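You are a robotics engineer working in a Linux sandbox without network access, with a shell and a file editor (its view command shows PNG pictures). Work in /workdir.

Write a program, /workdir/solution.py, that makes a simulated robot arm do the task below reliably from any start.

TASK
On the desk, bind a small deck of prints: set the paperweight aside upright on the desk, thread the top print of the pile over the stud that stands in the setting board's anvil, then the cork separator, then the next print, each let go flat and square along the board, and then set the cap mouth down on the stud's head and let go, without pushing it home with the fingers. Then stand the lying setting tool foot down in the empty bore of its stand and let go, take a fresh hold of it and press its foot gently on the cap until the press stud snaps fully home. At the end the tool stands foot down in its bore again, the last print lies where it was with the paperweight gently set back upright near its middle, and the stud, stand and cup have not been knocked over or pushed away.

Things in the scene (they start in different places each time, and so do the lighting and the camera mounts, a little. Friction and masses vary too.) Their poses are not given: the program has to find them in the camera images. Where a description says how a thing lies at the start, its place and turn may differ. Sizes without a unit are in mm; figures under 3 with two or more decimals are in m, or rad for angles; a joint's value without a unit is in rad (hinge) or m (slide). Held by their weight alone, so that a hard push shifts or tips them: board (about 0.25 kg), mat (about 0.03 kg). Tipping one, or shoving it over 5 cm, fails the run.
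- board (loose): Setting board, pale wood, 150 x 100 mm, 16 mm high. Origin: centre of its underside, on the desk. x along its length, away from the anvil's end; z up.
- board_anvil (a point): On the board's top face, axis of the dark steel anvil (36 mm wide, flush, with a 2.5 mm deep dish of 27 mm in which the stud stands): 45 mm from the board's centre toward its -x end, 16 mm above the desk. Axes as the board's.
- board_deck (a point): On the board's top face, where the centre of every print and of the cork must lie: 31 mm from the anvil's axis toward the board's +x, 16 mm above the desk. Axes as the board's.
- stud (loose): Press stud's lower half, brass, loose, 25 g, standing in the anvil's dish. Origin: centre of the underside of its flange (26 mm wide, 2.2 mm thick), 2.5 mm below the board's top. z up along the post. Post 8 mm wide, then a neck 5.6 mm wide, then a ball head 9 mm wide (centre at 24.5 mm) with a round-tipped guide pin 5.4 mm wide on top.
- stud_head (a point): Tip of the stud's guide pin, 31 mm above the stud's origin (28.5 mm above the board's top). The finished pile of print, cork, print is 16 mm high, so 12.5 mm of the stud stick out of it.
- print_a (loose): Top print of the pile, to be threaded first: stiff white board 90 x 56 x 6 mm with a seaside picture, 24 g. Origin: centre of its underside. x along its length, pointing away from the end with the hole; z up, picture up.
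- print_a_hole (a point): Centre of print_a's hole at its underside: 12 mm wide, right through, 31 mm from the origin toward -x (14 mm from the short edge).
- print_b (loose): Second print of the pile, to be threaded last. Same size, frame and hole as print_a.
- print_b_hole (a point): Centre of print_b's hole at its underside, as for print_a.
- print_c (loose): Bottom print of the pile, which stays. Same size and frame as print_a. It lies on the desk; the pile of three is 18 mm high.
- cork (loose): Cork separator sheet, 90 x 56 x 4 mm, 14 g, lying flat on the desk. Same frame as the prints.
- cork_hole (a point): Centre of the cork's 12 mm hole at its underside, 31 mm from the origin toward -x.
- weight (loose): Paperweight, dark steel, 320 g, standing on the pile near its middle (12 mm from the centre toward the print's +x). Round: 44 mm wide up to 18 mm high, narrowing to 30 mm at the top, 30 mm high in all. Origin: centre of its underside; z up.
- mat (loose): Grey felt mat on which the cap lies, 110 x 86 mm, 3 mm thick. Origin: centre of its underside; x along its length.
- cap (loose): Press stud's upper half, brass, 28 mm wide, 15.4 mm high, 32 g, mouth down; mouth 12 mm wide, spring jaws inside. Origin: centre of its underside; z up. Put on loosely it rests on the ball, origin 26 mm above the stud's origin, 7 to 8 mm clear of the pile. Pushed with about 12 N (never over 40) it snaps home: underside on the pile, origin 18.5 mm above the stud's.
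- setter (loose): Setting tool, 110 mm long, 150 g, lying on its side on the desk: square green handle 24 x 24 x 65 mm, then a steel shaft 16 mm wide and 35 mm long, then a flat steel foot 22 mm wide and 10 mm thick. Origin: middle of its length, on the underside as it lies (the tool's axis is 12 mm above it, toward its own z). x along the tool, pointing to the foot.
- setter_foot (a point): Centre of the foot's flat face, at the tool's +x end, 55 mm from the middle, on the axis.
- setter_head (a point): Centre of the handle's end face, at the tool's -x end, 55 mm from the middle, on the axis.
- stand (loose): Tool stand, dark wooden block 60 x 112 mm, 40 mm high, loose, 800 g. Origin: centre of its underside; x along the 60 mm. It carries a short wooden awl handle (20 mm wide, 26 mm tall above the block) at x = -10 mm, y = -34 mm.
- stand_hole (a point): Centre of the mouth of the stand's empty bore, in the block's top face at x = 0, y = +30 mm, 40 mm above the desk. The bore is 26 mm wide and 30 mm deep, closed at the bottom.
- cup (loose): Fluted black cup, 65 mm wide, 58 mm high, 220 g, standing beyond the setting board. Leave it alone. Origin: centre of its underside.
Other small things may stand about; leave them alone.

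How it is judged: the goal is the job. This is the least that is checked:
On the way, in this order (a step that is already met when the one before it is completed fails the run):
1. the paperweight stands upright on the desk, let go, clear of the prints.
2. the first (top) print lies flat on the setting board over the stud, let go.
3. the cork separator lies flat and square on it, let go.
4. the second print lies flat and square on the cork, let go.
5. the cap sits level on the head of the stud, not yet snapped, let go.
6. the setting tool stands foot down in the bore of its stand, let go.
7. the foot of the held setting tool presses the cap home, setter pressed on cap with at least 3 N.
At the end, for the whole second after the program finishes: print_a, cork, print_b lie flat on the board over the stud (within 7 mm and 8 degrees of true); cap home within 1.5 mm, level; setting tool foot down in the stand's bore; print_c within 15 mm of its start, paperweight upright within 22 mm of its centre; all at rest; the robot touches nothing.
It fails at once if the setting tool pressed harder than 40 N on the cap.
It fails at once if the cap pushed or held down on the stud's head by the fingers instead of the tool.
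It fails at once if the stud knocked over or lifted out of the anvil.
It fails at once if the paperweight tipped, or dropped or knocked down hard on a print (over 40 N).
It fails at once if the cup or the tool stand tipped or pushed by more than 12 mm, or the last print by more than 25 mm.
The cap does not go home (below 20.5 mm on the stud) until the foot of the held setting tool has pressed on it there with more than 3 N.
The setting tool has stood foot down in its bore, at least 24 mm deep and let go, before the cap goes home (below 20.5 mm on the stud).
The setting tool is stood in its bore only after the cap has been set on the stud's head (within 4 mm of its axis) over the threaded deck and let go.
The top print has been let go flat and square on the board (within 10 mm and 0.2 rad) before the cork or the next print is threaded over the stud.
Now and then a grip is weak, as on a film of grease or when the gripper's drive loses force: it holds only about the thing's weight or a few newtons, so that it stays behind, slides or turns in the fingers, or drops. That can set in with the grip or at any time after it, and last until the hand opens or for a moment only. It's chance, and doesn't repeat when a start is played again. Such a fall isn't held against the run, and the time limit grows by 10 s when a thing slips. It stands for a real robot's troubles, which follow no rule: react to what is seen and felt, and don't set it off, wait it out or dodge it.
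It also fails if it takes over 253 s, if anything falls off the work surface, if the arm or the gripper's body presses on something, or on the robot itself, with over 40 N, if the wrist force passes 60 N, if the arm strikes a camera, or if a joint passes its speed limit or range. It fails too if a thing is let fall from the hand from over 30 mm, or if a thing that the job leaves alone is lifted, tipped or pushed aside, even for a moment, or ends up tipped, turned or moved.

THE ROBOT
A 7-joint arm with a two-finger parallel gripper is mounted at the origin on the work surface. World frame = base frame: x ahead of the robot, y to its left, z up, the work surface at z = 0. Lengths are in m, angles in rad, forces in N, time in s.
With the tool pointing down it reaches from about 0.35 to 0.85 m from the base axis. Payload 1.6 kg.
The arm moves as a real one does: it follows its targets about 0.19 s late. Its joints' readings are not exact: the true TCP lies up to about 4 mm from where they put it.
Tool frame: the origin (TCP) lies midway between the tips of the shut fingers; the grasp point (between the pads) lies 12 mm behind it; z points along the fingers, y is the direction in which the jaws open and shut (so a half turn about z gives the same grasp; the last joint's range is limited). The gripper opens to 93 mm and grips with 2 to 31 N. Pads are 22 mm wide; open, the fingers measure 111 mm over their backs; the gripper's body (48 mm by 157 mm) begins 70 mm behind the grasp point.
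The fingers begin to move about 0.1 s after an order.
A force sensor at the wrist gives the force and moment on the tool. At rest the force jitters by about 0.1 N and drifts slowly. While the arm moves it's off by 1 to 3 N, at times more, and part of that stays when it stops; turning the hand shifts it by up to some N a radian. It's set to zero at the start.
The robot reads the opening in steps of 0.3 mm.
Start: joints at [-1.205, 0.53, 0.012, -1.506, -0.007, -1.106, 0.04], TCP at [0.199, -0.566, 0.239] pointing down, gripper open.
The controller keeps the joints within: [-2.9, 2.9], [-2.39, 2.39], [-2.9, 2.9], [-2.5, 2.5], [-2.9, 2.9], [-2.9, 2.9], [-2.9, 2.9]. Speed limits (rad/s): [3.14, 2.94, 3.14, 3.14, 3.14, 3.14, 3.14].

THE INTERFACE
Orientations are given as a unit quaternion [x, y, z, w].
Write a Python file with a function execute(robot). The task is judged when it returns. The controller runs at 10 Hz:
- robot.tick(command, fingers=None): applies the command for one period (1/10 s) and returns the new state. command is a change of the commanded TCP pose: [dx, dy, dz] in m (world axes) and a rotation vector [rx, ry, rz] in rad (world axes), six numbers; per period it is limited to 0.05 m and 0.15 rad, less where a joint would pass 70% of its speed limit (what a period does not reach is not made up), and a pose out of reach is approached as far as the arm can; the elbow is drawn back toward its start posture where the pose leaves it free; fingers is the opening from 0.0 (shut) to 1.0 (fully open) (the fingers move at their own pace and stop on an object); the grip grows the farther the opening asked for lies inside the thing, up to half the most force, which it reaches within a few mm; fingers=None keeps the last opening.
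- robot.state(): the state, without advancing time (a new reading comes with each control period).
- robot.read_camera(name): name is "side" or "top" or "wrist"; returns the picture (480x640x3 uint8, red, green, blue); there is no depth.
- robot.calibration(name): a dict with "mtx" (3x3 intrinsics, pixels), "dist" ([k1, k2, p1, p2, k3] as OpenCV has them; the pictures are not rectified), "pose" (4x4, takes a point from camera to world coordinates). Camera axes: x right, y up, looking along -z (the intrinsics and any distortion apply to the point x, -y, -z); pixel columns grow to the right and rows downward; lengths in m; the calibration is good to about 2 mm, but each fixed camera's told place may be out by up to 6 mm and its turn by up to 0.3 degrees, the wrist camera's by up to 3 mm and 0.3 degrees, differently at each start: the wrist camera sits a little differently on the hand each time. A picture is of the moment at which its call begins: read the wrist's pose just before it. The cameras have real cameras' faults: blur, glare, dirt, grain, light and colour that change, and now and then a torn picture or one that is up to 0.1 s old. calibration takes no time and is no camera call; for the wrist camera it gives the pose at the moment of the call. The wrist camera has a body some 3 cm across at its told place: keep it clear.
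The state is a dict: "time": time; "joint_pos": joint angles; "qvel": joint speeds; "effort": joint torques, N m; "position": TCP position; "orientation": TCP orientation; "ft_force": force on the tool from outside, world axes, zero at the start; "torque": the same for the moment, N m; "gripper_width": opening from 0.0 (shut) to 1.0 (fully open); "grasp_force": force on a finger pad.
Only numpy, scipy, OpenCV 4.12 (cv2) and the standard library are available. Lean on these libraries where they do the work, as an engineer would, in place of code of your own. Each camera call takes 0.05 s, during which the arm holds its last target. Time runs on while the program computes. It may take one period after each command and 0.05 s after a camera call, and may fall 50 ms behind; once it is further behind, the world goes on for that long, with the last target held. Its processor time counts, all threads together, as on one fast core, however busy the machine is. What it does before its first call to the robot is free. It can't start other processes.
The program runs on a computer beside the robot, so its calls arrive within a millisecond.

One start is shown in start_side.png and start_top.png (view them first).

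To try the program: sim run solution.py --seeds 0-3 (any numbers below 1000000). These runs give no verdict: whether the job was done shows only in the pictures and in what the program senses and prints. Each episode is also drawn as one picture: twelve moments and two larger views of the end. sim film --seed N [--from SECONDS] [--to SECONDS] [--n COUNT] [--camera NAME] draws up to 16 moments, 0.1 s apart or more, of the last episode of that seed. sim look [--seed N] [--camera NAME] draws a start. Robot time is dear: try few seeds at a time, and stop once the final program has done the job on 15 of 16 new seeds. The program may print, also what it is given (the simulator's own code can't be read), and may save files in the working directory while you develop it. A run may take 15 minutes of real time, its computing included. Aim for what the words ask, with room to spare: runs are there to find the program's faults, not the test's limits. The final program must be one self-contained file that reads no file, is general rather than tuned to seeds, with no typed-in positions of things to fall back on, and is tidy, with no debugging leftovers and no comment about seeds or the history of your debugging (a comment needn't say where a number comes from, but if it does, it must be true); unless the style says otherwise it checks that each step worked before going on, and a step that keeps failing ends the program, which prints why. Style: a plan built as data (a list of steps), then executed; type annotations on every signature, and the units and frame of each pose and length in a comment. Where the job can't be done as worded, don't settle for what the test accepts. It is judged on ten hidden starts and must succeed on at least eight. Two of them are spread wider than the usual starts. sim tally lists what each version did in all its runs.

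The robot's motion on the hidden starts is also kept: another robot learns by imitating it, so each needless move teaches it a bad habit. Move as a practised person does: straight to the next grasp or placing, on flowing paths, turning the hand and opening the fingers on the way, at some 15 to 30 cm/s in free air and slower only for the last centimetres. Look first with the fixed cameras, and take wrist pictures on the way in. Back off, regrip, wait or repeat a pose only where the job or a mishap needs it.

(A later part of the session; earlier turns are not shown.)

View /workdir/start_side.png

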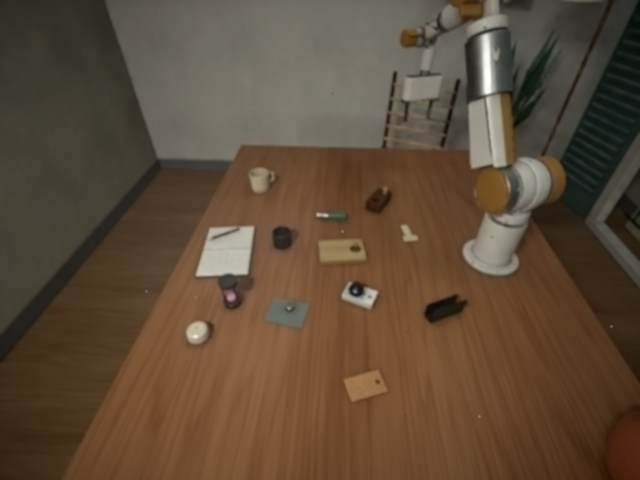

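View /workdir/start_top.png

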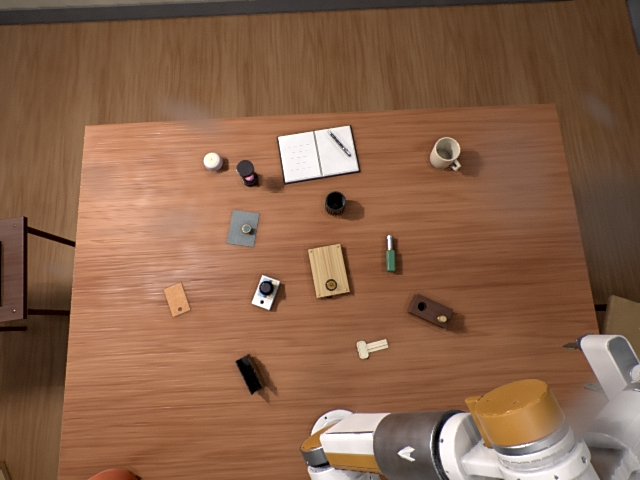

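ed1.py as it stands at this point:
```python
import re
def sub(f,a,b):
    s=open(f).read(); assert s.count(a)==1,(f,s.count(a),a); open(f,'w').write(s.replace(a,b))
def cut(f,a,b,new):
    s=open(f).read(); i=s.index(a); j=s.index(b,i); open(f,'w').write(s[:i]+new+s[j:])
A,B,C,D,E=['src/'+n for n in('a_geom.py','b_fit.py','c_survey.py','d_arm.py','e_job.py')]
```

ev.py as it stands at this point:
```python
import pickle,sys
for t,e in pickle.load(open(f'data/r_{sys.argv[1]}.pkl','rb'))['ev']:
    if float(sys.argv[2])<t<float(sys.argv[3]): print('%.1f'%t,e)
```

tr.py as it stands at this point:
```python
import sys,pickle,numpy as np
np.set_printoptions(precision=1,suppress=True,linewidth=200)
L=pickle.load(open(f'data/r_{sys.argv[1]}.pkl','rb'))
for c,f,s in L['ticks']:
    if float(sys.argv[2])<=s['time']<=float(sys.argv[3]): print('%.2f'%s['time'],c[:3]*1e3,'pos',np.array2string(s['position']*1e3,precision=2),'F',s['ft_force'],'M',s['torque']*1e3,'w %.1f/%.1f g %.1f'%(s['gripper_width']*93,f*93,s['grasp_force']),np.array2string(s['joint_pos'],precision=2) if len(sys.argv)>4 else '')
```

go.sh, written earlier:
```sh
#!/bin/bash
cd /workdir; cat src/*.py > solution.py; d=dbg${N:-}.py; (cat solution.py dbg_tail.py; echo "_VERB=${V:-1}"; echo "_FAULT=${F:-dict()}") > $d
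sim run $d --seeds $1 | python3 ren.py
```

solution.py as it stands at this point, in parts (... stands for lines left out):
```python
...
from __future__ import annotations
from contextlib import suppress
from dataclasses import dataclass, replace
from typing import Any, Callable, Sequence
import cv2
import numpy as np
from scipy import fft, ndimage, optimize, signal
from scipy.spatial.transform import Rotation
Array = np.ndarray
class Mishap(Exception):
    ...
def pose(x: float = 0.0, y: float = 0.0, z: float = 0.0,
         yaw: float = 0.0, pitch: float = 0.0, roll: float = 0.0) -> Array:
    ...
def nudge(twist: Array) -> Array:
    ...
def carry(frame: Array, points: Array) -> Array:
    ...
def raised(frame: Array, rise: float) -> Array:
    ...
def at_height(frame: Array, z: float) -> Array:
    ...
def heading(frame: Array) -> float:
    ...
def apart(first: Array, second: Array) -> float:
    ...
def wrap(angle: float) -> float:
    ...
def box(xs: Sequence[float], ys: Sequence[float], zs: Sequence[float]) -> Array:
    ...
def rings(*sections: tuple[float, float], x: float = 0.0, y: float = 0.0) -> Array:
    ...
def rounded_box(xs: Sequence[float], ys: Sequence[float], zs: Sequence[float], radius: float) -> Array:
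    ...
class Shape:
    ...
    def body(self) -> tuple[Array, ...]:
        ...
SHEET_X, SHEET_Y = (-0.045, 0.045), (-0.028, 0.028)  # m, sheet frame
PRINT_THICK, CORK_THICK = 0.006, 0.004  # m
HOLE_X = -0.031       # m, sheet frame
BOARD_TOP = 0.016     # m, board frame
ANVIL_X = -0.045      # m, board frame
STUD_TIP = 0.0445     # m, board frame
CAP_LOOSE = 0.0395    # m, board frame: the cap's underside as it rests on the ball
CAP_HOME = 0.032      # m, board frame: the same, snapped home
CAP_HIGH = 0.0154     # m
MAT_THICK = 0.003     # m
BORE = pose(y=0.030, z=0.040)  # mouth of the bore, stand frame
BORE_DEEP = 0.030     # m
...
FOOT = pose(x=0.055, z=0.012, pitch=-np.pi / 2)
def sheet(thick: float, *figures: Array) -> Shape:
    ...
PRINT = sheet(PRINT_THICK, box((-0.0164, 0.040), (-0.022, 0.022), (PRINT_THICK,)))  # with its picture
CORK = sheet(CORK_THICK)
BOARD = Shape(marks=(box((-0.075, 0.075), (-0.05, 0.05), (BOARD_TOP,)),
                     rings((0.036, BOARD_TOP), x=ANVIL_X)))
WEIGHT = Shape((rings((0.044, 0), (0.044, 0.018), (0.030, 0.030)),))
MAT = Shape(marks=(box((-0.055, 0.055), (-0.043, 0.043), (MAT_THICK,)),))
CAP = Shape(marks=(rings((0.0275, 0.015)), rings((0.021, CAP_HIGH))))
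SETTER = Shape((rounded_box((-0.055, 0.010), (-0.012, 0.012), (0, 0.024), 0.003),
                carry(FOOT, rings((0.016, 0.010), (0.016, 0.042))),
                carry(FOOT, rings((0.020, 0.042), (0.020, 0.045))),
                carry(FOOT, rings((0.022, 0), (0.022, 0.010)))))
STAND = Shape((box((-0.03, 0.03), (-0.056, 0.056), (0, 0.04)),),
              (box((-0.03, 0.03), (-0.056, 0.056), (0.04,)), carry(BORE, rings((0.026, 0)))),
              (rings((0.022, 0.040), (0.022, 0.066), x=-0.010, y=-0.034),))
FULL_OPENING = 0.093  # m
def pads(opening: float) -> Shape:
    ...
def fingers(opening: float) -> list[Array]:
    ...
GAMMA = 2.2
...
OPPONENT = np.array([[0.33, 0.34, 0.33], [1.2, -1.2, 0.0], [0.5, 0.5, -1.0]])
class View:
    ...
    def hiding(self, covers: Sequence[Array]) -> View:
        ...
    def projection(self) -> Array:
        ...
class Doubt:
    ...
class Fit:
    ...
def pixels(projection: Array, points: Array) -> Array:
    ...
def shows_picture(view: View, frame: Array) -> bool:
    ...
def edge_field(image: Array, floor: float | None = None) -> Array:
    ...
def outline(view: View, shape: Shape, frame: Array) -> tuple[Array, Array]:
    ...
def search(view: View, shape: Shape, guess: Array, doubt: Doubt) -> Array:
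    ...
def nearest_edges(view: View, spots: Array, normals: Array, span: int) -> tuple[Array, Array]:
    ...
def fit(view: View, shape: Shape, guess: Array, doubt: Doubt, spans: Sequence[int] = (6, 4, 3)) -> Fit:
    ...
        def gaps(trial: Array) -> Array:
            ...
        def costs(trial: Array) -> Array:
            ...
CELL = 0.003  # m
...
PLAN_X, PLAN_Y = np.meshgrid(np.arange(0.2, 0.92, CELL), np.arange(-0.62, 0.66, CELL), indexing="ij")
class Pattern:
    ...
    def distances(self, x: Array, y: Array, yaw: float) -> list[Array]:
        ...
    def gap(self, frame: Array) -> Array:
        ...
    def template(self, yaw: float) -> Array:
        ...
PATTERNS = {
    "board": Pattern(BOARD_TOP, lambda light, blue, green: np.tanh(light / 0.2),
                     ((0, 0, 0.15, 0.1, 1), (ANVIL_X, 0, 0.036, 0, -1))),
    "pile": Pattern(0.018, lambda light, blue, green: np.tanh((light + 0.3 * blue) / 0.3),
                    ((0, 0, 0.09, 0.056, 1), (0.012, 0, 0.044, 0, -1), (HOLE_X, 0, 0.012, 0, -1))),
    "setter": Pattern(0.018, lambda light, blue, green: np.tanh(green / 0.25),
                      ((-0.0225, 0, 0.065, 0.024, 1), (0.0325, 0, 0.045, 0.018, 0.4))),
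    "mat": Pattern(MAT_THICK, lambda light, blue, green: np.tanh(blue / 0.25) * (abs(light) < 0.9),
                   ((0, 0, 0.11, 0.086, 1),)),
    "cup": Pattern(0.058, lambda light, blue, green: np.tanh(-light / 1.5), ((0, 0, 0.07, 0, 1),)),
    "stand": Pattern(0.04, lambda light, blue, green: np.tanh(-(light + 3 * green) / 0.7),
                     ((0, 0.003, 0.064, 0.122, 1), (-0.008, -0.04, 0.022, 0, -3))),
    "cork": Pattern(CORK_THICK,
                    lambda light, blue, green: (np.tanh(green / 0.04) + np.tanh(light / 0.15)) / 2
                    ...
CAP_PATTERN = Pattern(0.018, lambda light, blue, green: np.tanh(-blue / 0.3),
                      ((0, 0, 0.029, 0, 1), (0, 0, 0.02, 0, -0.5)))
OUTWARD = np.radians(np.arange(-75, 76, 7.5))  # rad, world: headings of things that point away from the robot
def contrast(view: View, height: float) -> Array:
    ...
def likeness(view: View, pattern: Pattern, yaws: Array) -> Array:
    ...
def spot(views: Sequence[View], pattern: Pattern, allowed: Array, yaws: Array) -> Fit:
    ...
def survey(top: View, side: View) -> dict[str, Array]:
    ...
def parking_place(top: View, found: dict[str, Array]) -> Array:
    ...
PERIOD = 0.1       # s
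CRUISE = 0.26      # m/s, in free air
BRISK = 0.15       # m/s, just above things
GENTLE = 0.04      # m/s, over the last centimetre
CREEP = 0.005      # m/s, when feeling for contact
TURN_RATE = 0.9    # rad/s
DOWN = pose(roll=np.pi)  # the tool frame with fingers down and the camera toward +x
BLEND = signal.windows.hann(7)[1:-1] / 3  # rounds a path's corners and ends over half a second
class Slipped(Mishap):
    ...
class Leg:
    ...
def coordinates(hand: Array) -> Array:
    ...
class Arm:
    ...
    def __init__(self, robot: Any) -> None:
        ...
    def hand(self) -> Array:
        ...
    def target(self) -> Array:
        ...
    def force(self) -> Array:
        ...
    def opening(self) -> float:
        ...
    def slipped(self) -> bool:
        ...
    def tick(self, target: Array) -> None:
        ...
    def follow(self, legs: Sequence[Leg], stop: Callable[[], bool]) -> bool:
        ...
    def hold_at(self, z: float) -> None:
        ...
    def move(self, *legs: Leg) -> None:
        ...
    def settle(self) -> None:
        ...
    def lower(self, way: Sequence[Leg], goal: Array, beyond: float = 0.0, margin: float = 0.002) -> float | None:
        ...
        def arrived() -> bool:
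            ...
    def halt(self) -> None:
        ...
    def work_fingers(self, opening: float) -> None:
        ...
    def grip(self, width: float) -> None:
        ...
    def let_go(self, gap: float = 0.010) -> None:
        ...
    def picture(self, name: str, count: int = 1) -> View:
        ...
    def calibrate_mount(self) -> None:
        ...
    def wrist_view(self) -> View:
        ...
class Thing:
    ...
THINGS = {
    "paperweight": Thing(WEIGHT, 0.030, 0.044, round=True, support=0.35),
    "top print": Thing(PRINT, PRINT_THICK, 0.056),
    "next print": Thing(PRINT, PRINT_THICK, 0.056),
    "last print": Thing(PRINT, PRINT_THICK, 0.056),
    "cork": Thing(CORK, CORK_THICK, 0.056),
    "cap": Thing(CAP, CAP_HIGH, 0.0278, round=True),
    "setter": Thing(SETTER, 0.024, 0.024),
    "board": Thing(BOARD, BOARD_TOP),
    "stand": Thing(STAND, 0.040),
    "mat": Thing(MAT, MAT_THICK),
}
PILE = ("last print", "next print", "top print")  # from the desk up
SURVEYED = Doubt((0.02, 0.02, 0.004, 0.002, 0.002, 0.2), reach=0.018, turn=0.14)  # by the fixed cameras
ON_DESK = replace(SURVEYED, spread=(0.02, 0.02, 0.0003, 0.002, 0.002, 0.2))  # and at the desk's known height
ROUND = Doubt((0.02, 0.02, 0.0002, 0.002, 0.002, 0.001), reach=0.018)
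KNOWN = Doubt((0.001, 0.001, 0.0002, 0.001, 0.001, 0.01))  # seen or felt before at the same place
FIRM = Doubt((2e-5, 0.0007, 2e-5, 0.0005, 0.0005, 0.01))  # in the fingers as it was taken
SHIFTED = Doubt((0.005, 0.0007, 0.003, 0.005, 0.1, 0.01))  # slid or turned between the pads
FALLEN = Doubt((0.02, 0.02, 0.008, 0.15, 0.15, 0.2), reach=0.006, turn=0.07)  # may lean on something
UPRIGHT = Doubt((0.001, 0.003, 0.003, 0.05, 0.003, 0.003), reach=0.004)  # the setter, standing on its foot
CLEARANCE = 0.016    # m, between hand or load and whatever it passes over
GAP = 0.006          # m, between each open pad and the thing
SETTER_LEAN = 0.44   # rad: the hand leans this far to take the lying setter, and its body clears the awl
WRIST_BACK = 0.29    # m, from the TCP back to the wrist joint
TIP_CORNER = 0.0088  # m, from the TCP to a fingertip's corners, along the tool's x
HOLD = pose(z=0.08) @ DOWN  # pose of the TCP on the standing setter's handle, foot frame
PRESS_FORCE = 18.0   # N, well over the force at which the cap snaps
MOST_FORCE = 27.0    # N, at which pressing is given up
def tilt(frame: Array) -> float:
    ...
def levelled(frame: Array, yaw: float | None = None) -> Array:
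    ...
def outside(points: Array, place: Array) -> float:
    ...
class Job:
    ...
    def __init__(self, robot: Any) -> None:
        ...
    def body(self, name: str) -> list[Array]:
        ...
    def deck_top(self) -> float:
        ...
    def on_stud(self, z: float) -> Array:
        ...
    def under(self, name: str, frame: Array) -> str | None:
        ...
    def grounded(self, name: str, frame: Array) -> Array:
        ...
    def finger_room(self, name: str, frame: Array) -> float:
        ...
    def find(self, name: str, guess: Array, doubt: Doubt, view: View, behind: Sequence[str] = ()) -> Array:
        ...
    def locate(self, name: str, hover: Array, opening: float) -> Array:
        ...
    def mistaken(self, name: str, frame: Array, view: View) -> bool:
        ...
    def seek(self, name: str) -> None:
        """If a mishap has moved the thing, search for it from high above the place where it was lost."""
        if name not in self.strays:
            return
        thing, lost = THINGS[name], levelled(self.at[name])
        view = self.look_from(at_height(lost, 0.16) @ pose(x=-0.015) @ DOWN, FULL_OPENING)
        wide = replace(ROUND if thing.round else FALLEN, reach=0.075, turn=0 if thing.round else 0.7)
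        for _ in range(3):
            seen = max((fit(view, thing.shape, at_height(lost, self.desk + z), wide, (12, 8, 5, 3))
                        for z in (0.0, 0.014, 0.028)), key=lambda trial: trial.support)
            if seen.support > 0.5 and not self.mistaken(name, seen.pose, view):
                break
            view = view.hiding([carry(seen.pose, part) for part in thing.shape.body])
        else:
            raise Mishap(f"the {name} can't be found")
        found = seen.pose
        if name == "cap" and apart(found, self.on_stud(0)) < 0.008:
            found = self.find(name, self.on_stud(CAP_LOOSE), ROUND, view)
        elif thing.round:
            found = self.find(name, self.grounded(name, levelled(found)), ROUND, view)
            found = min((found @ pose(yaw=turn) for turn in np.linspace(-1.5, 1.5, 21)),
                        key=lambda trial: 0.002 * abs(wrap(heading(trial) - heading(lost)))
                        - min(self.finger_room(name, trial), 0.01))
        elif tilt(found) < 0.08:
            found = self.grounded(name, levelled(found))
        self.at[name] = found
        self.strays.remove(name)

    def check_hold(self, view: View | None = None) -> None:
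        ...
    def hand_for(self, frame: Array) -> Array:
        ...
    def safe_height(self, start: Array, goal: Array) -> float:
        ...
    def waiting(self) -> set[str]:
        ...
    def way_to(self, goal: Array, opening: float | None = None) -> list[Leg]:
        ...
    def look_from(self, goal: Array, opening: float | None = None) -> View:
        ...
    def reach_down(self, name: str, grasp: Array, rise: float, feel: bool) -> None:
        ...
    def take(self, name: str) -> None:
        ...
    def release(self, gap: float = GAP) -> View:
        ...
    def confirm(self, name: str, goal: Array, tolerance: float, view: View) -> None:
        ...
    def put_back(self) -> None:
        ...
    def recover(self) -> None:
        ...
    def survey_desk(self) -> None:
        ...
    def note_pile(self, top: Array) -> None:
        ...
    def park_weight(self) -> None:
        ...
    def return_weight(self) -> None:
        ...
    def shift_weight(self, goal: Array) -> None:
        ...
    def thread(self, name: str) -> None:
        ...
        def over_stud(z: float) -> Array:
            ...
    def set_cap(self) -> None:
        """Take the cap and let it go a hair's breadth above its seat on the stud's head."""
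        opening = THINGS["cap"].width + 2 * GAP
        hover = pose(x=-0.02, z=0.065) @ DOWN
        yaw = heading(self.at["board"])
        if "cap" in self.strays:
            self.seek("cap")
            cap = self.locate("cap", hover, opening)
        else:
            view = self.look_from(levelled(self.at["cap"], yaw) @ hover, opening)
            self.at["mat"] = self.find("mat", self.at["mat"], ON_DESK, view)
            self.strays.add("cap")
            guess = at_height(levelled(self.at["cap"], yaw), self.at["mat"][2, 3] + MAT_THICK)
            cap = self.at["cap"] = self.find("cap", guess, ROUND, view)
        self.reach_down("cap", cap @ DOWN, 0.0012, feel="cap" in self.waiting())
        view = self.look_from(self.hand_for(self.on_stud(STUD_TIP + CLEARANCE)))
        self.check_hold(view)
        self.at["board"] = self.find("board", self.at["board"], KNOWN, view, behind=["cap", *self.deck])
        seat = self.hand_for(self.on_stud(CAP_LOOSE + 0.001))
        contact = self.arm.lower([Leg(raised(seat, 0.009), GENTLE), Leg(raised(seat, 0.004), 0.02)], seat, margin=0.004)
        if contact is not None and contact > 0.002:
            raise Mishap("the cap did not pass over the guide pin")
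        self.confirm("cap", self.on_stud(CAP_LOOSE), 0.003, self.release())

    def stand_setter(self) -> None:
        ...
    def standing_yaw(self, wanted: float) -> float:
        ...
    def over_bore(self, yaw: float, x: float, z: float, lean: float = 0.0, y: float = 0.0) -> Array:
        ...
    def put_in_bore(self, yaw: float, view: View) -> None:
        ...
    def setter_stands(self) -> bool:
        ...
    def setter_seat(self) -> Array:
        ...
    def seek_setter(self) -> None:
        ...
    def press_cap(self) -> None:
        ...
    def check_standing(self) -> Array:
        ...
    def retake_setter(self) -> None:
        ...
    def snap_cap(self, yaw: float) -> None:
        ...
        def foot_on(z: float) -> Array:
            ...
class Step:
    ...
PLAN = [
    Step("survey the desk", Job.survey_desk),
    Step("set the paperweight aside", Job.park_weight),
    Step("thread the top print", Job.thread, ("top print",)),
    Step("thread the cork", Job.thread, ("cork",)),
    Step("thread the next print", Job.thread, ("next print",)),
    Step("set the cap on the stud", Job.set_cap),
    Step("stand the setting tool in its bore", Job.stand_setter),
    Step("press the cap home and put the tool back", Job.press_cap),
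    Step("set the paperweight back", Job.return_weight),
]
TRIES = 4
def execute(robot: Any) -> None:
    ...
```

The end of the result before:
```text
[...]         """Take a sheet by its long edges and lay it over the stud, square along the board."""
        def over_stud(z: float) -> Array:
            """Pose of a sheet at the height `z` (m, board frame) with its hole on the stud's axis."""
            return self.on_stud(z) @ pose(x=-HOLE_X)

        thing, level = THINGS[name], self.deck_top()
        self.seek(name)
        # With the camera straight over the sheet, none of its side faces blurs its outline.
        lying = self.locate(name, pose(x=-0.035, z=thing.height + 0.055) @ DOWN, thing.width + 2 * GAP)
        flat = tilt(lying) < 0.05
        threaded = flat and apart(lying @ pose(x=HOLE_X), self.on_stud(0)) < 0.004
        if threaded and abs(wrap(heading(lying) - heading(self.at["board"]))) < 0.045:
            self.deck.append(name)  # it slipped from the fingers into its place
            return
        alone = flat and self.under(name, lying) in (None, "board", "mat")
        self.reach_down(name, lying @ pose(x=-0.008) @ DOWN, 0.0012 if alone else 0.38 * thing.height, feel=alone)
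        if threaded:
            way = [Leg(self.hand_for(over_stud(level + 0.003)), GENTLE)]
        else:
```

```bash
cd /workdir; cat > ed6.py <<'EOF'
from ed1 import *
sub(E,'''            cap = self.locate("cap", hover, opening)
''','''            cap = self.locate("cap", hover, opening)
            if apart(cap, self.on_stud(0)) < 0.002:
                return  # it slipped from the fingers onto its seat
''')
sub(E,'''            found = min((found @''','''            # Any heading will do for a round thing, so take the nearest that leaves room for the fingers.
            found = min((found @''')
EOF
python3 ed6.py; cat src/*.py > solution.py; sim run solution.py --seeds 100-103
```

```text
seed 100: ran (80.59 s, 1.24 s of it while the program computed)
  peaks (forces smoothed over 0.04 s; joint_speed as a share of its limit): {'wrist_N': 19.63, 'joint_speed': 0.47}
  printed:
    Done in 79.2 s.
seed 101: ran (80.38 s, 1.52 s of it while the program computed)
  peaks (forces smoothed over 0.04 s; joint_speed as a share of its limit): {'wrist_N': 19.51, 'joint_speed': 0.36}
  printed:
    Done in 79.0 s.
seed 102: ran (97.69 s, 2.14 s of it while the program computed)
  peaks (forces smoothed over 0.04 s; joint_speed as a share of its limit): {'wrist_N': 21.94, 'joint_speed': 0.33}
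  printed:
    17.5 s, thread the top print: the top print did not pass over the stud
    Done in 96.3 s.
seed 103: ran (87.13 s, 1.43 s of it while the program computed)
  peaks (forces smoothed over 0.04 s; joint_speed as a share of its limit): {'wrist_N': 19.05, 'joint_speed': 0.41}
  printed:
    8.1 s, set the paperweight aside: the thing has slipped out of the fingers
    Done in 85.8 s.
seed 100 drawn, picture: /workdir/pics/film_56_100.png
seed 101 drawn, picture: /workdir/pics/film_56_101.png
seed 102 drawn, picture: /workdir/pics/film_56_102.png
seed 103 drawn, picture: /workdir/pics/film_56_103.png
4 run
```

View /workdir/pics/film_56_102.png

```bash
cd /workdir; sim film --seed 102 --from 14 --to 18.4 --n 12 --camera wrist; V=0 ./go.sh 102; python3 ev.py 102 9 36; python3 tr.py 102 15.3 18
```

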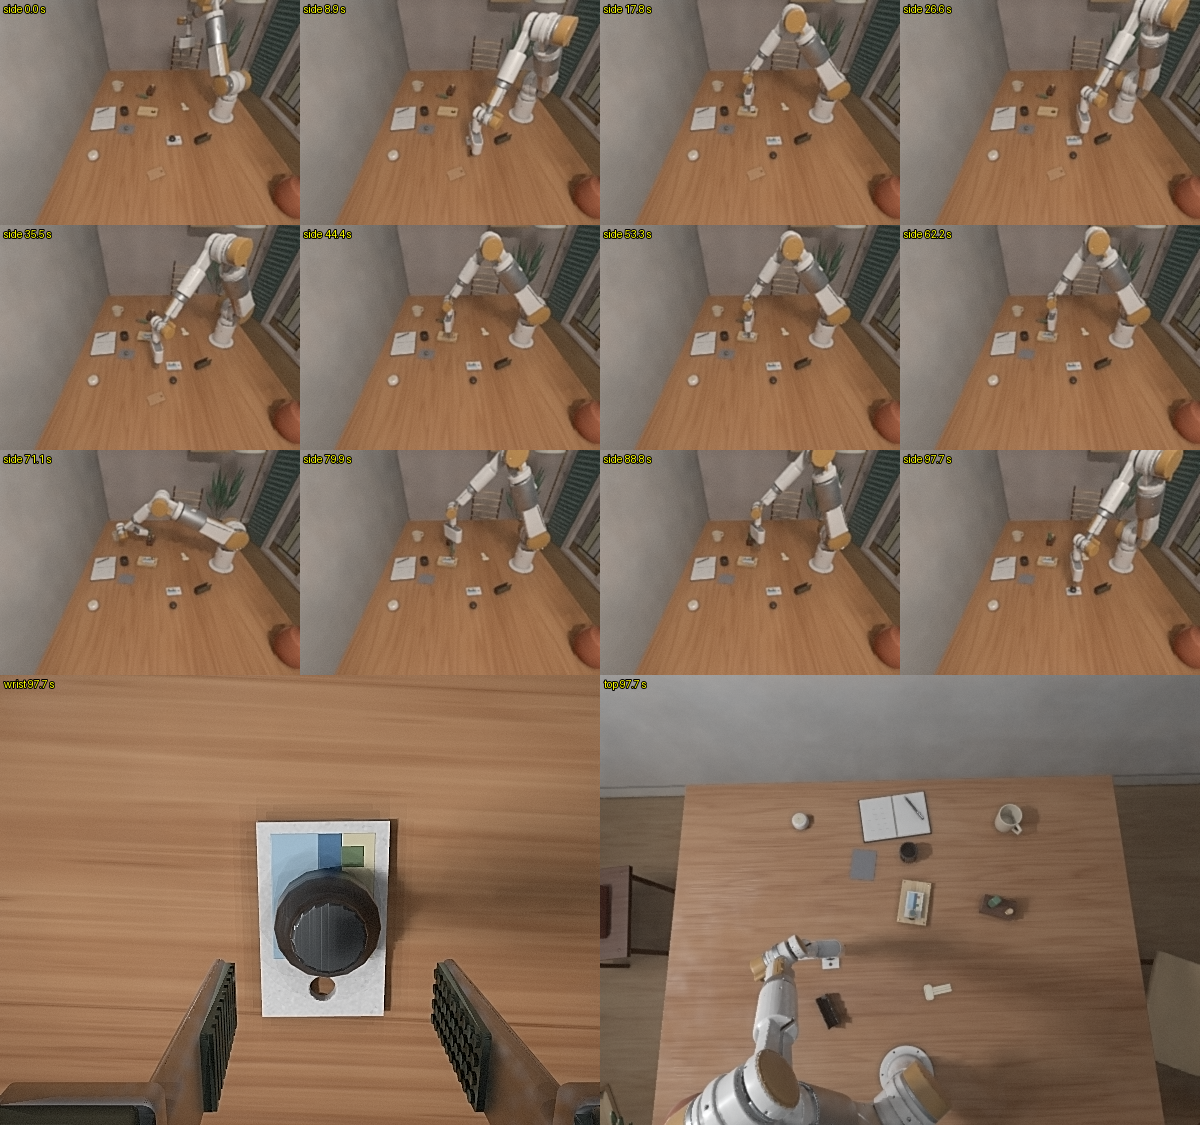

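```text
picture: /workdir/pics/part_3_102.png
seed 102: ran (98.08 s, 2.63 s of it while the program computed)
  peaks (forces smoothed over 0.04 s; joint_speed as a share of its limit): {'wrist_N': 27.89, 'joint_speed': 0.33}
  printed:
    17.3 s, thread the top print: the top print did not pass over the stud
    Done in 96.7 s.
seed 102 drawn, picture: /workdir/pics/film_57_102.png
1 run
9.8 lower -> 7.27  F [-3.2 28.7 26.   3.7 -2.7] off [ 0.6 -0.1  7.1]
10.2 let go
10.2 fit WEIGHT  sup 0.74 at [396.7 357.9   1.5] d [-1.3 -0.  -0.3] rot [-0.  0. -0.]
11.9 fit PRINT   sup 0.98 at [381.3 247.3  13.6] d [-0.1  0.2 -0.1] rot [-0.  0. -0.]
13.2 lower -> None  F [-0.3  0.4  0.  -0.   0.1] off [-0.1  0.4 -0.1]
13.5 grip 55.3 mm 15.5 N z 15.9
14.6 fit PRINT   sup 0.63 at [438.9 161.   64.5] d [-0.1  0.2  0. ] rot [-0. -0.  0.]
14.6    in hand [ 7.8 -0.3  2.3]
16.0 fit PRINT   sup 0.75 at [566.3 -35.   65.7] d [-0.1  0.1  0. ] rot [-0.   0.   0.1]
16.0    in hand [ 7.7 -0.4  2.2]
16.0 fit BOARD   sup 0.85 at [556.4 -42.6   2.2] d [ 0.4 -7.6  0.5] rot [-0.  -0.  -2.1]
17.3 lower -> 25.51  F [-0.6 -0.8  5.1  3.  -0.3] off [-0.9  0.2 22.1]
21.9 lower -> -0.4  F [ 0.6 10.7 12.1  7.7  0.5] off [-0.1 -0.  -0.2]
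22.4 let go
24.3 fit PRINT   sup 1.00 at [380.6 246.6  14. ] d [-0.6 -0.9 12.3] rot [-0.1 -0.4 -0.1]
24.3 fit PRINT   sup 1.00 at [380.6 246.6  14. ] d [-0.6 -0.9 -1.7] rot [-0.1 -0.5 -0.1]
24.3 fit PRINT   sup 1.00 at [380.6 246.6  14.1] d [ -0.6  -0.9 -15.6] rot [-0.1 -0.5 -0.1]
26.6 fit PRINT   sup 0.98 at [380.7 246.8  13.7] d [ 0.1  0.2 -0. ] rot [-0. -0.  0.]
28.0 lower -> None  F [-0.5 -0.6 -0.3 -0.3 -0.3] off [-0.   0.1 -0.7]
28.3 grip 55.3 mm 15.5 N z 15.5
29.4 fit PRINT   sup 0.71 at [438.1 159.   64.6] d [-0.1  0.4  0. ] rot [-0. -0.  0.]
29.4    in hand [ 8.1 -0.2  1.8]
30.8 fit PRINT   sup 0.76 at [565.7 -42.6  66.2] d [-0.   0.1  0. ] rot [-0.   0.  -0.1]
30.8    in hand [ 8.  -0.4  1.8]
30.8 fit BOARD   sup 0.90 at [556.5 -42.6   2.4] d [0.1 0.  0.3] rot [-0. -0.  0.]
33.5 lower -> -0.53  F [-0.2  3.6  6.5  3.9 -0.3] off [ 0.  -0.  -0.4]
33.9 let go
33.9 fit PRINT   sup 0.95 at [542.4 -40.3  18. ] d [-0.3 -0.2 -0.2] rot [-0.  0. -0.]
15.38 [ 10.4 -15.8   0.2] pos [530.     9.43  68.39] F [-0.4 -0.5  0.1] M [-17.9 -13.6  -0.7] w 55.3/44.0 g 15.5 
15.47 [ 5.9 -9.   0.1] pos [541.93  -9.25  68.44] F [-0.  -0.8 -0.8] M [-38.4 -18.4  -3.4] w 55.3/44.0 g 15.5 
15.57 [ 2.  -3.1  0. ] pos [550.54 -23.09  68.29] F [ 0.2 -0.2  0.6] M [-42.1 -23.1   1.7] w 55.3/44.0 g 15.5 
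15.68 [ 0.3 -0.4  0. ] pos [555.29 -30.46  67.9 ] F [ 0.6  0.2 -0.4] M [-27.5 -21.5  -2.3] w 55.3/44.0 g 15.5 
15.78 [0. 0. 0.] pos [557.33 -33.23  67.73] F [ 0.4 -0.2 -0.2] M [-15.2  -5.5  10.4] w 55.3/44.0 g 15.5 
15.88 [0. 0. 0.] pos [558.22 -34.04  67.86] F [ 0.3  0.1 -0.1] M [ 4.8 -1.8 -1. ] w 55.3/44.0 g 15.5 
15.97 [0. 0. 0.] pos [558.68 -34.38  67.94] F [ 0.3  0.3 -0.2] M [-2.7 -3.  -6.7] w 55.3/44.0 g 15.5 
16.12 [-0.6 -0.1 -0.3] pos [558.89 -34.81  67.78] F [ 0.3  0.3 -0.2] M [-1.  -0.9 -1.4] w 55.3/44.0 g 15.5 
16.23 [-2.4 -0.4 -1.1] pos [558.9  -35.09  67.69] F [-0.   0.4 -0.1] M [-3.   8.1  2.9] w 55.3/44.0 g 15.5 
16.32 [-4.8 -0.8 -2.1] pos [558.26 -35.33  66.91] F [0.1 0.2 0.3] M [ -4.1 -17.9   5.9] w 55.3/44.0 g 15.5 
16.43 [-6.2 -1.  -2.9] pos [554.51 -35.49  64.77] F [ 0.6  0.2 -0.2] M [  7.9 -11.2  -0.9] w 55.3/44.0 g 15.5 
16.52 [-5.4 -0.9 -3. ] pos [549.14 -36.82  62.54] F [-0.4  0.2 -0.3] M [ 4.1 -1.7 -4.7] w 55.3/44.0 g 15.5 
16.62 [-3.2 -0.5 -2.8] pos [543.68 -38.22  60.22] F [-0.2 -0.1 -0. ] M [ 6.7  4.7 -7. ] w 55.3/44.0 g 15.5 
16.73 [-1.2 -0.2 -2.8] pos [539.41 -39.05  57.71] F [-0.  -0.1  0. ] M [ 5.5 16.2 -0.2] w 55.3/44.0 g 15.5 
16.82 [-0.2 -0.  -2.9] pos [537.12 -39.38  55.5 ] F [-0.  -0.2 -0.2] M [-2.4 14.6  0.4] w 55.3/44.0 g 15.5 
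16.93 [ 0.  -0.  -3.2] pos [536.09 -39.41  52.67] F [ 0.1  0.7 -0.6] M [-3.9  7.6 -2.4] w 55.3/44.0 g 15.5 
17.02 [ 0.  -0.  -3.5] pos [535.49 -39.48  49.25] F [-0.  -0.1 -0.8] M [-9.   3.2  8. ] w 55.3/44.0 g 15.5 
17.12 [ 0.  -0.  -3.7] pos [535.28 -39.6   45.9 ] F [-0.2  0.3  5.1] M [101.1 207.5  -8.8] w 55.3/44.0 g 15.5 
17.23 [0.  0.  7.6] pos [534.36 -39.38  42.67] F [-1.8  0.5  3. ] M [ 51.7 436.   11.2] w 55.3/44.0 g 15.5 
17.32 [0.  0.  0.3] pos [534.04 -39.07  42.5 ] F [ 0.2  0.  -0.3] M [ 4.  19.4 -2.9] w 55.3/44.0 g 15.5 
17.43 [-0.9  0.2 -4.5] pos [534.05 -39.01  44.55] F [-0.3  0.4 -0.3] M [10.3 33.7  1.2] w 55.3/44.0 g 15.5 
17.52 [ 0.  -0.   1.2] pos [534.23 -39.06  44.92] F [-0.2  0.4  0.1] M [13.9 43.4 -4.4] w 55.3/44.0 g 15.5 
17.62 [-0.6  1.   4.3] pos [534.17 -39.01  44.49] F [ 0.   0.4 -0. ] M [14.9 74.   4. ] w 55.3/44.0 g 15.5 
17.73 [-2.8  4.9  6.7] pos [533.63 -38.86  45.48] F [-0.5 -0.5 -1. ] M [-17.1  15.7  -6.8] w 55.3/44.0 g 15.5 
17.82 [-6.5 11.6  6.1] pos [532.49 -35.9   49.8 ] F [-0.3 -0.2 -0.2] M [-34.7 -24.7  -3.7] w 55.3/44.0 g 15.5 
17.93 [-10.2  18.1   3. ] pos [528.55 -28.34  56.  ] F [ 0.6 -1.   0.5] M [-31.3 -15.7  -5.6] w 55.3/44.0 g 15.5
```

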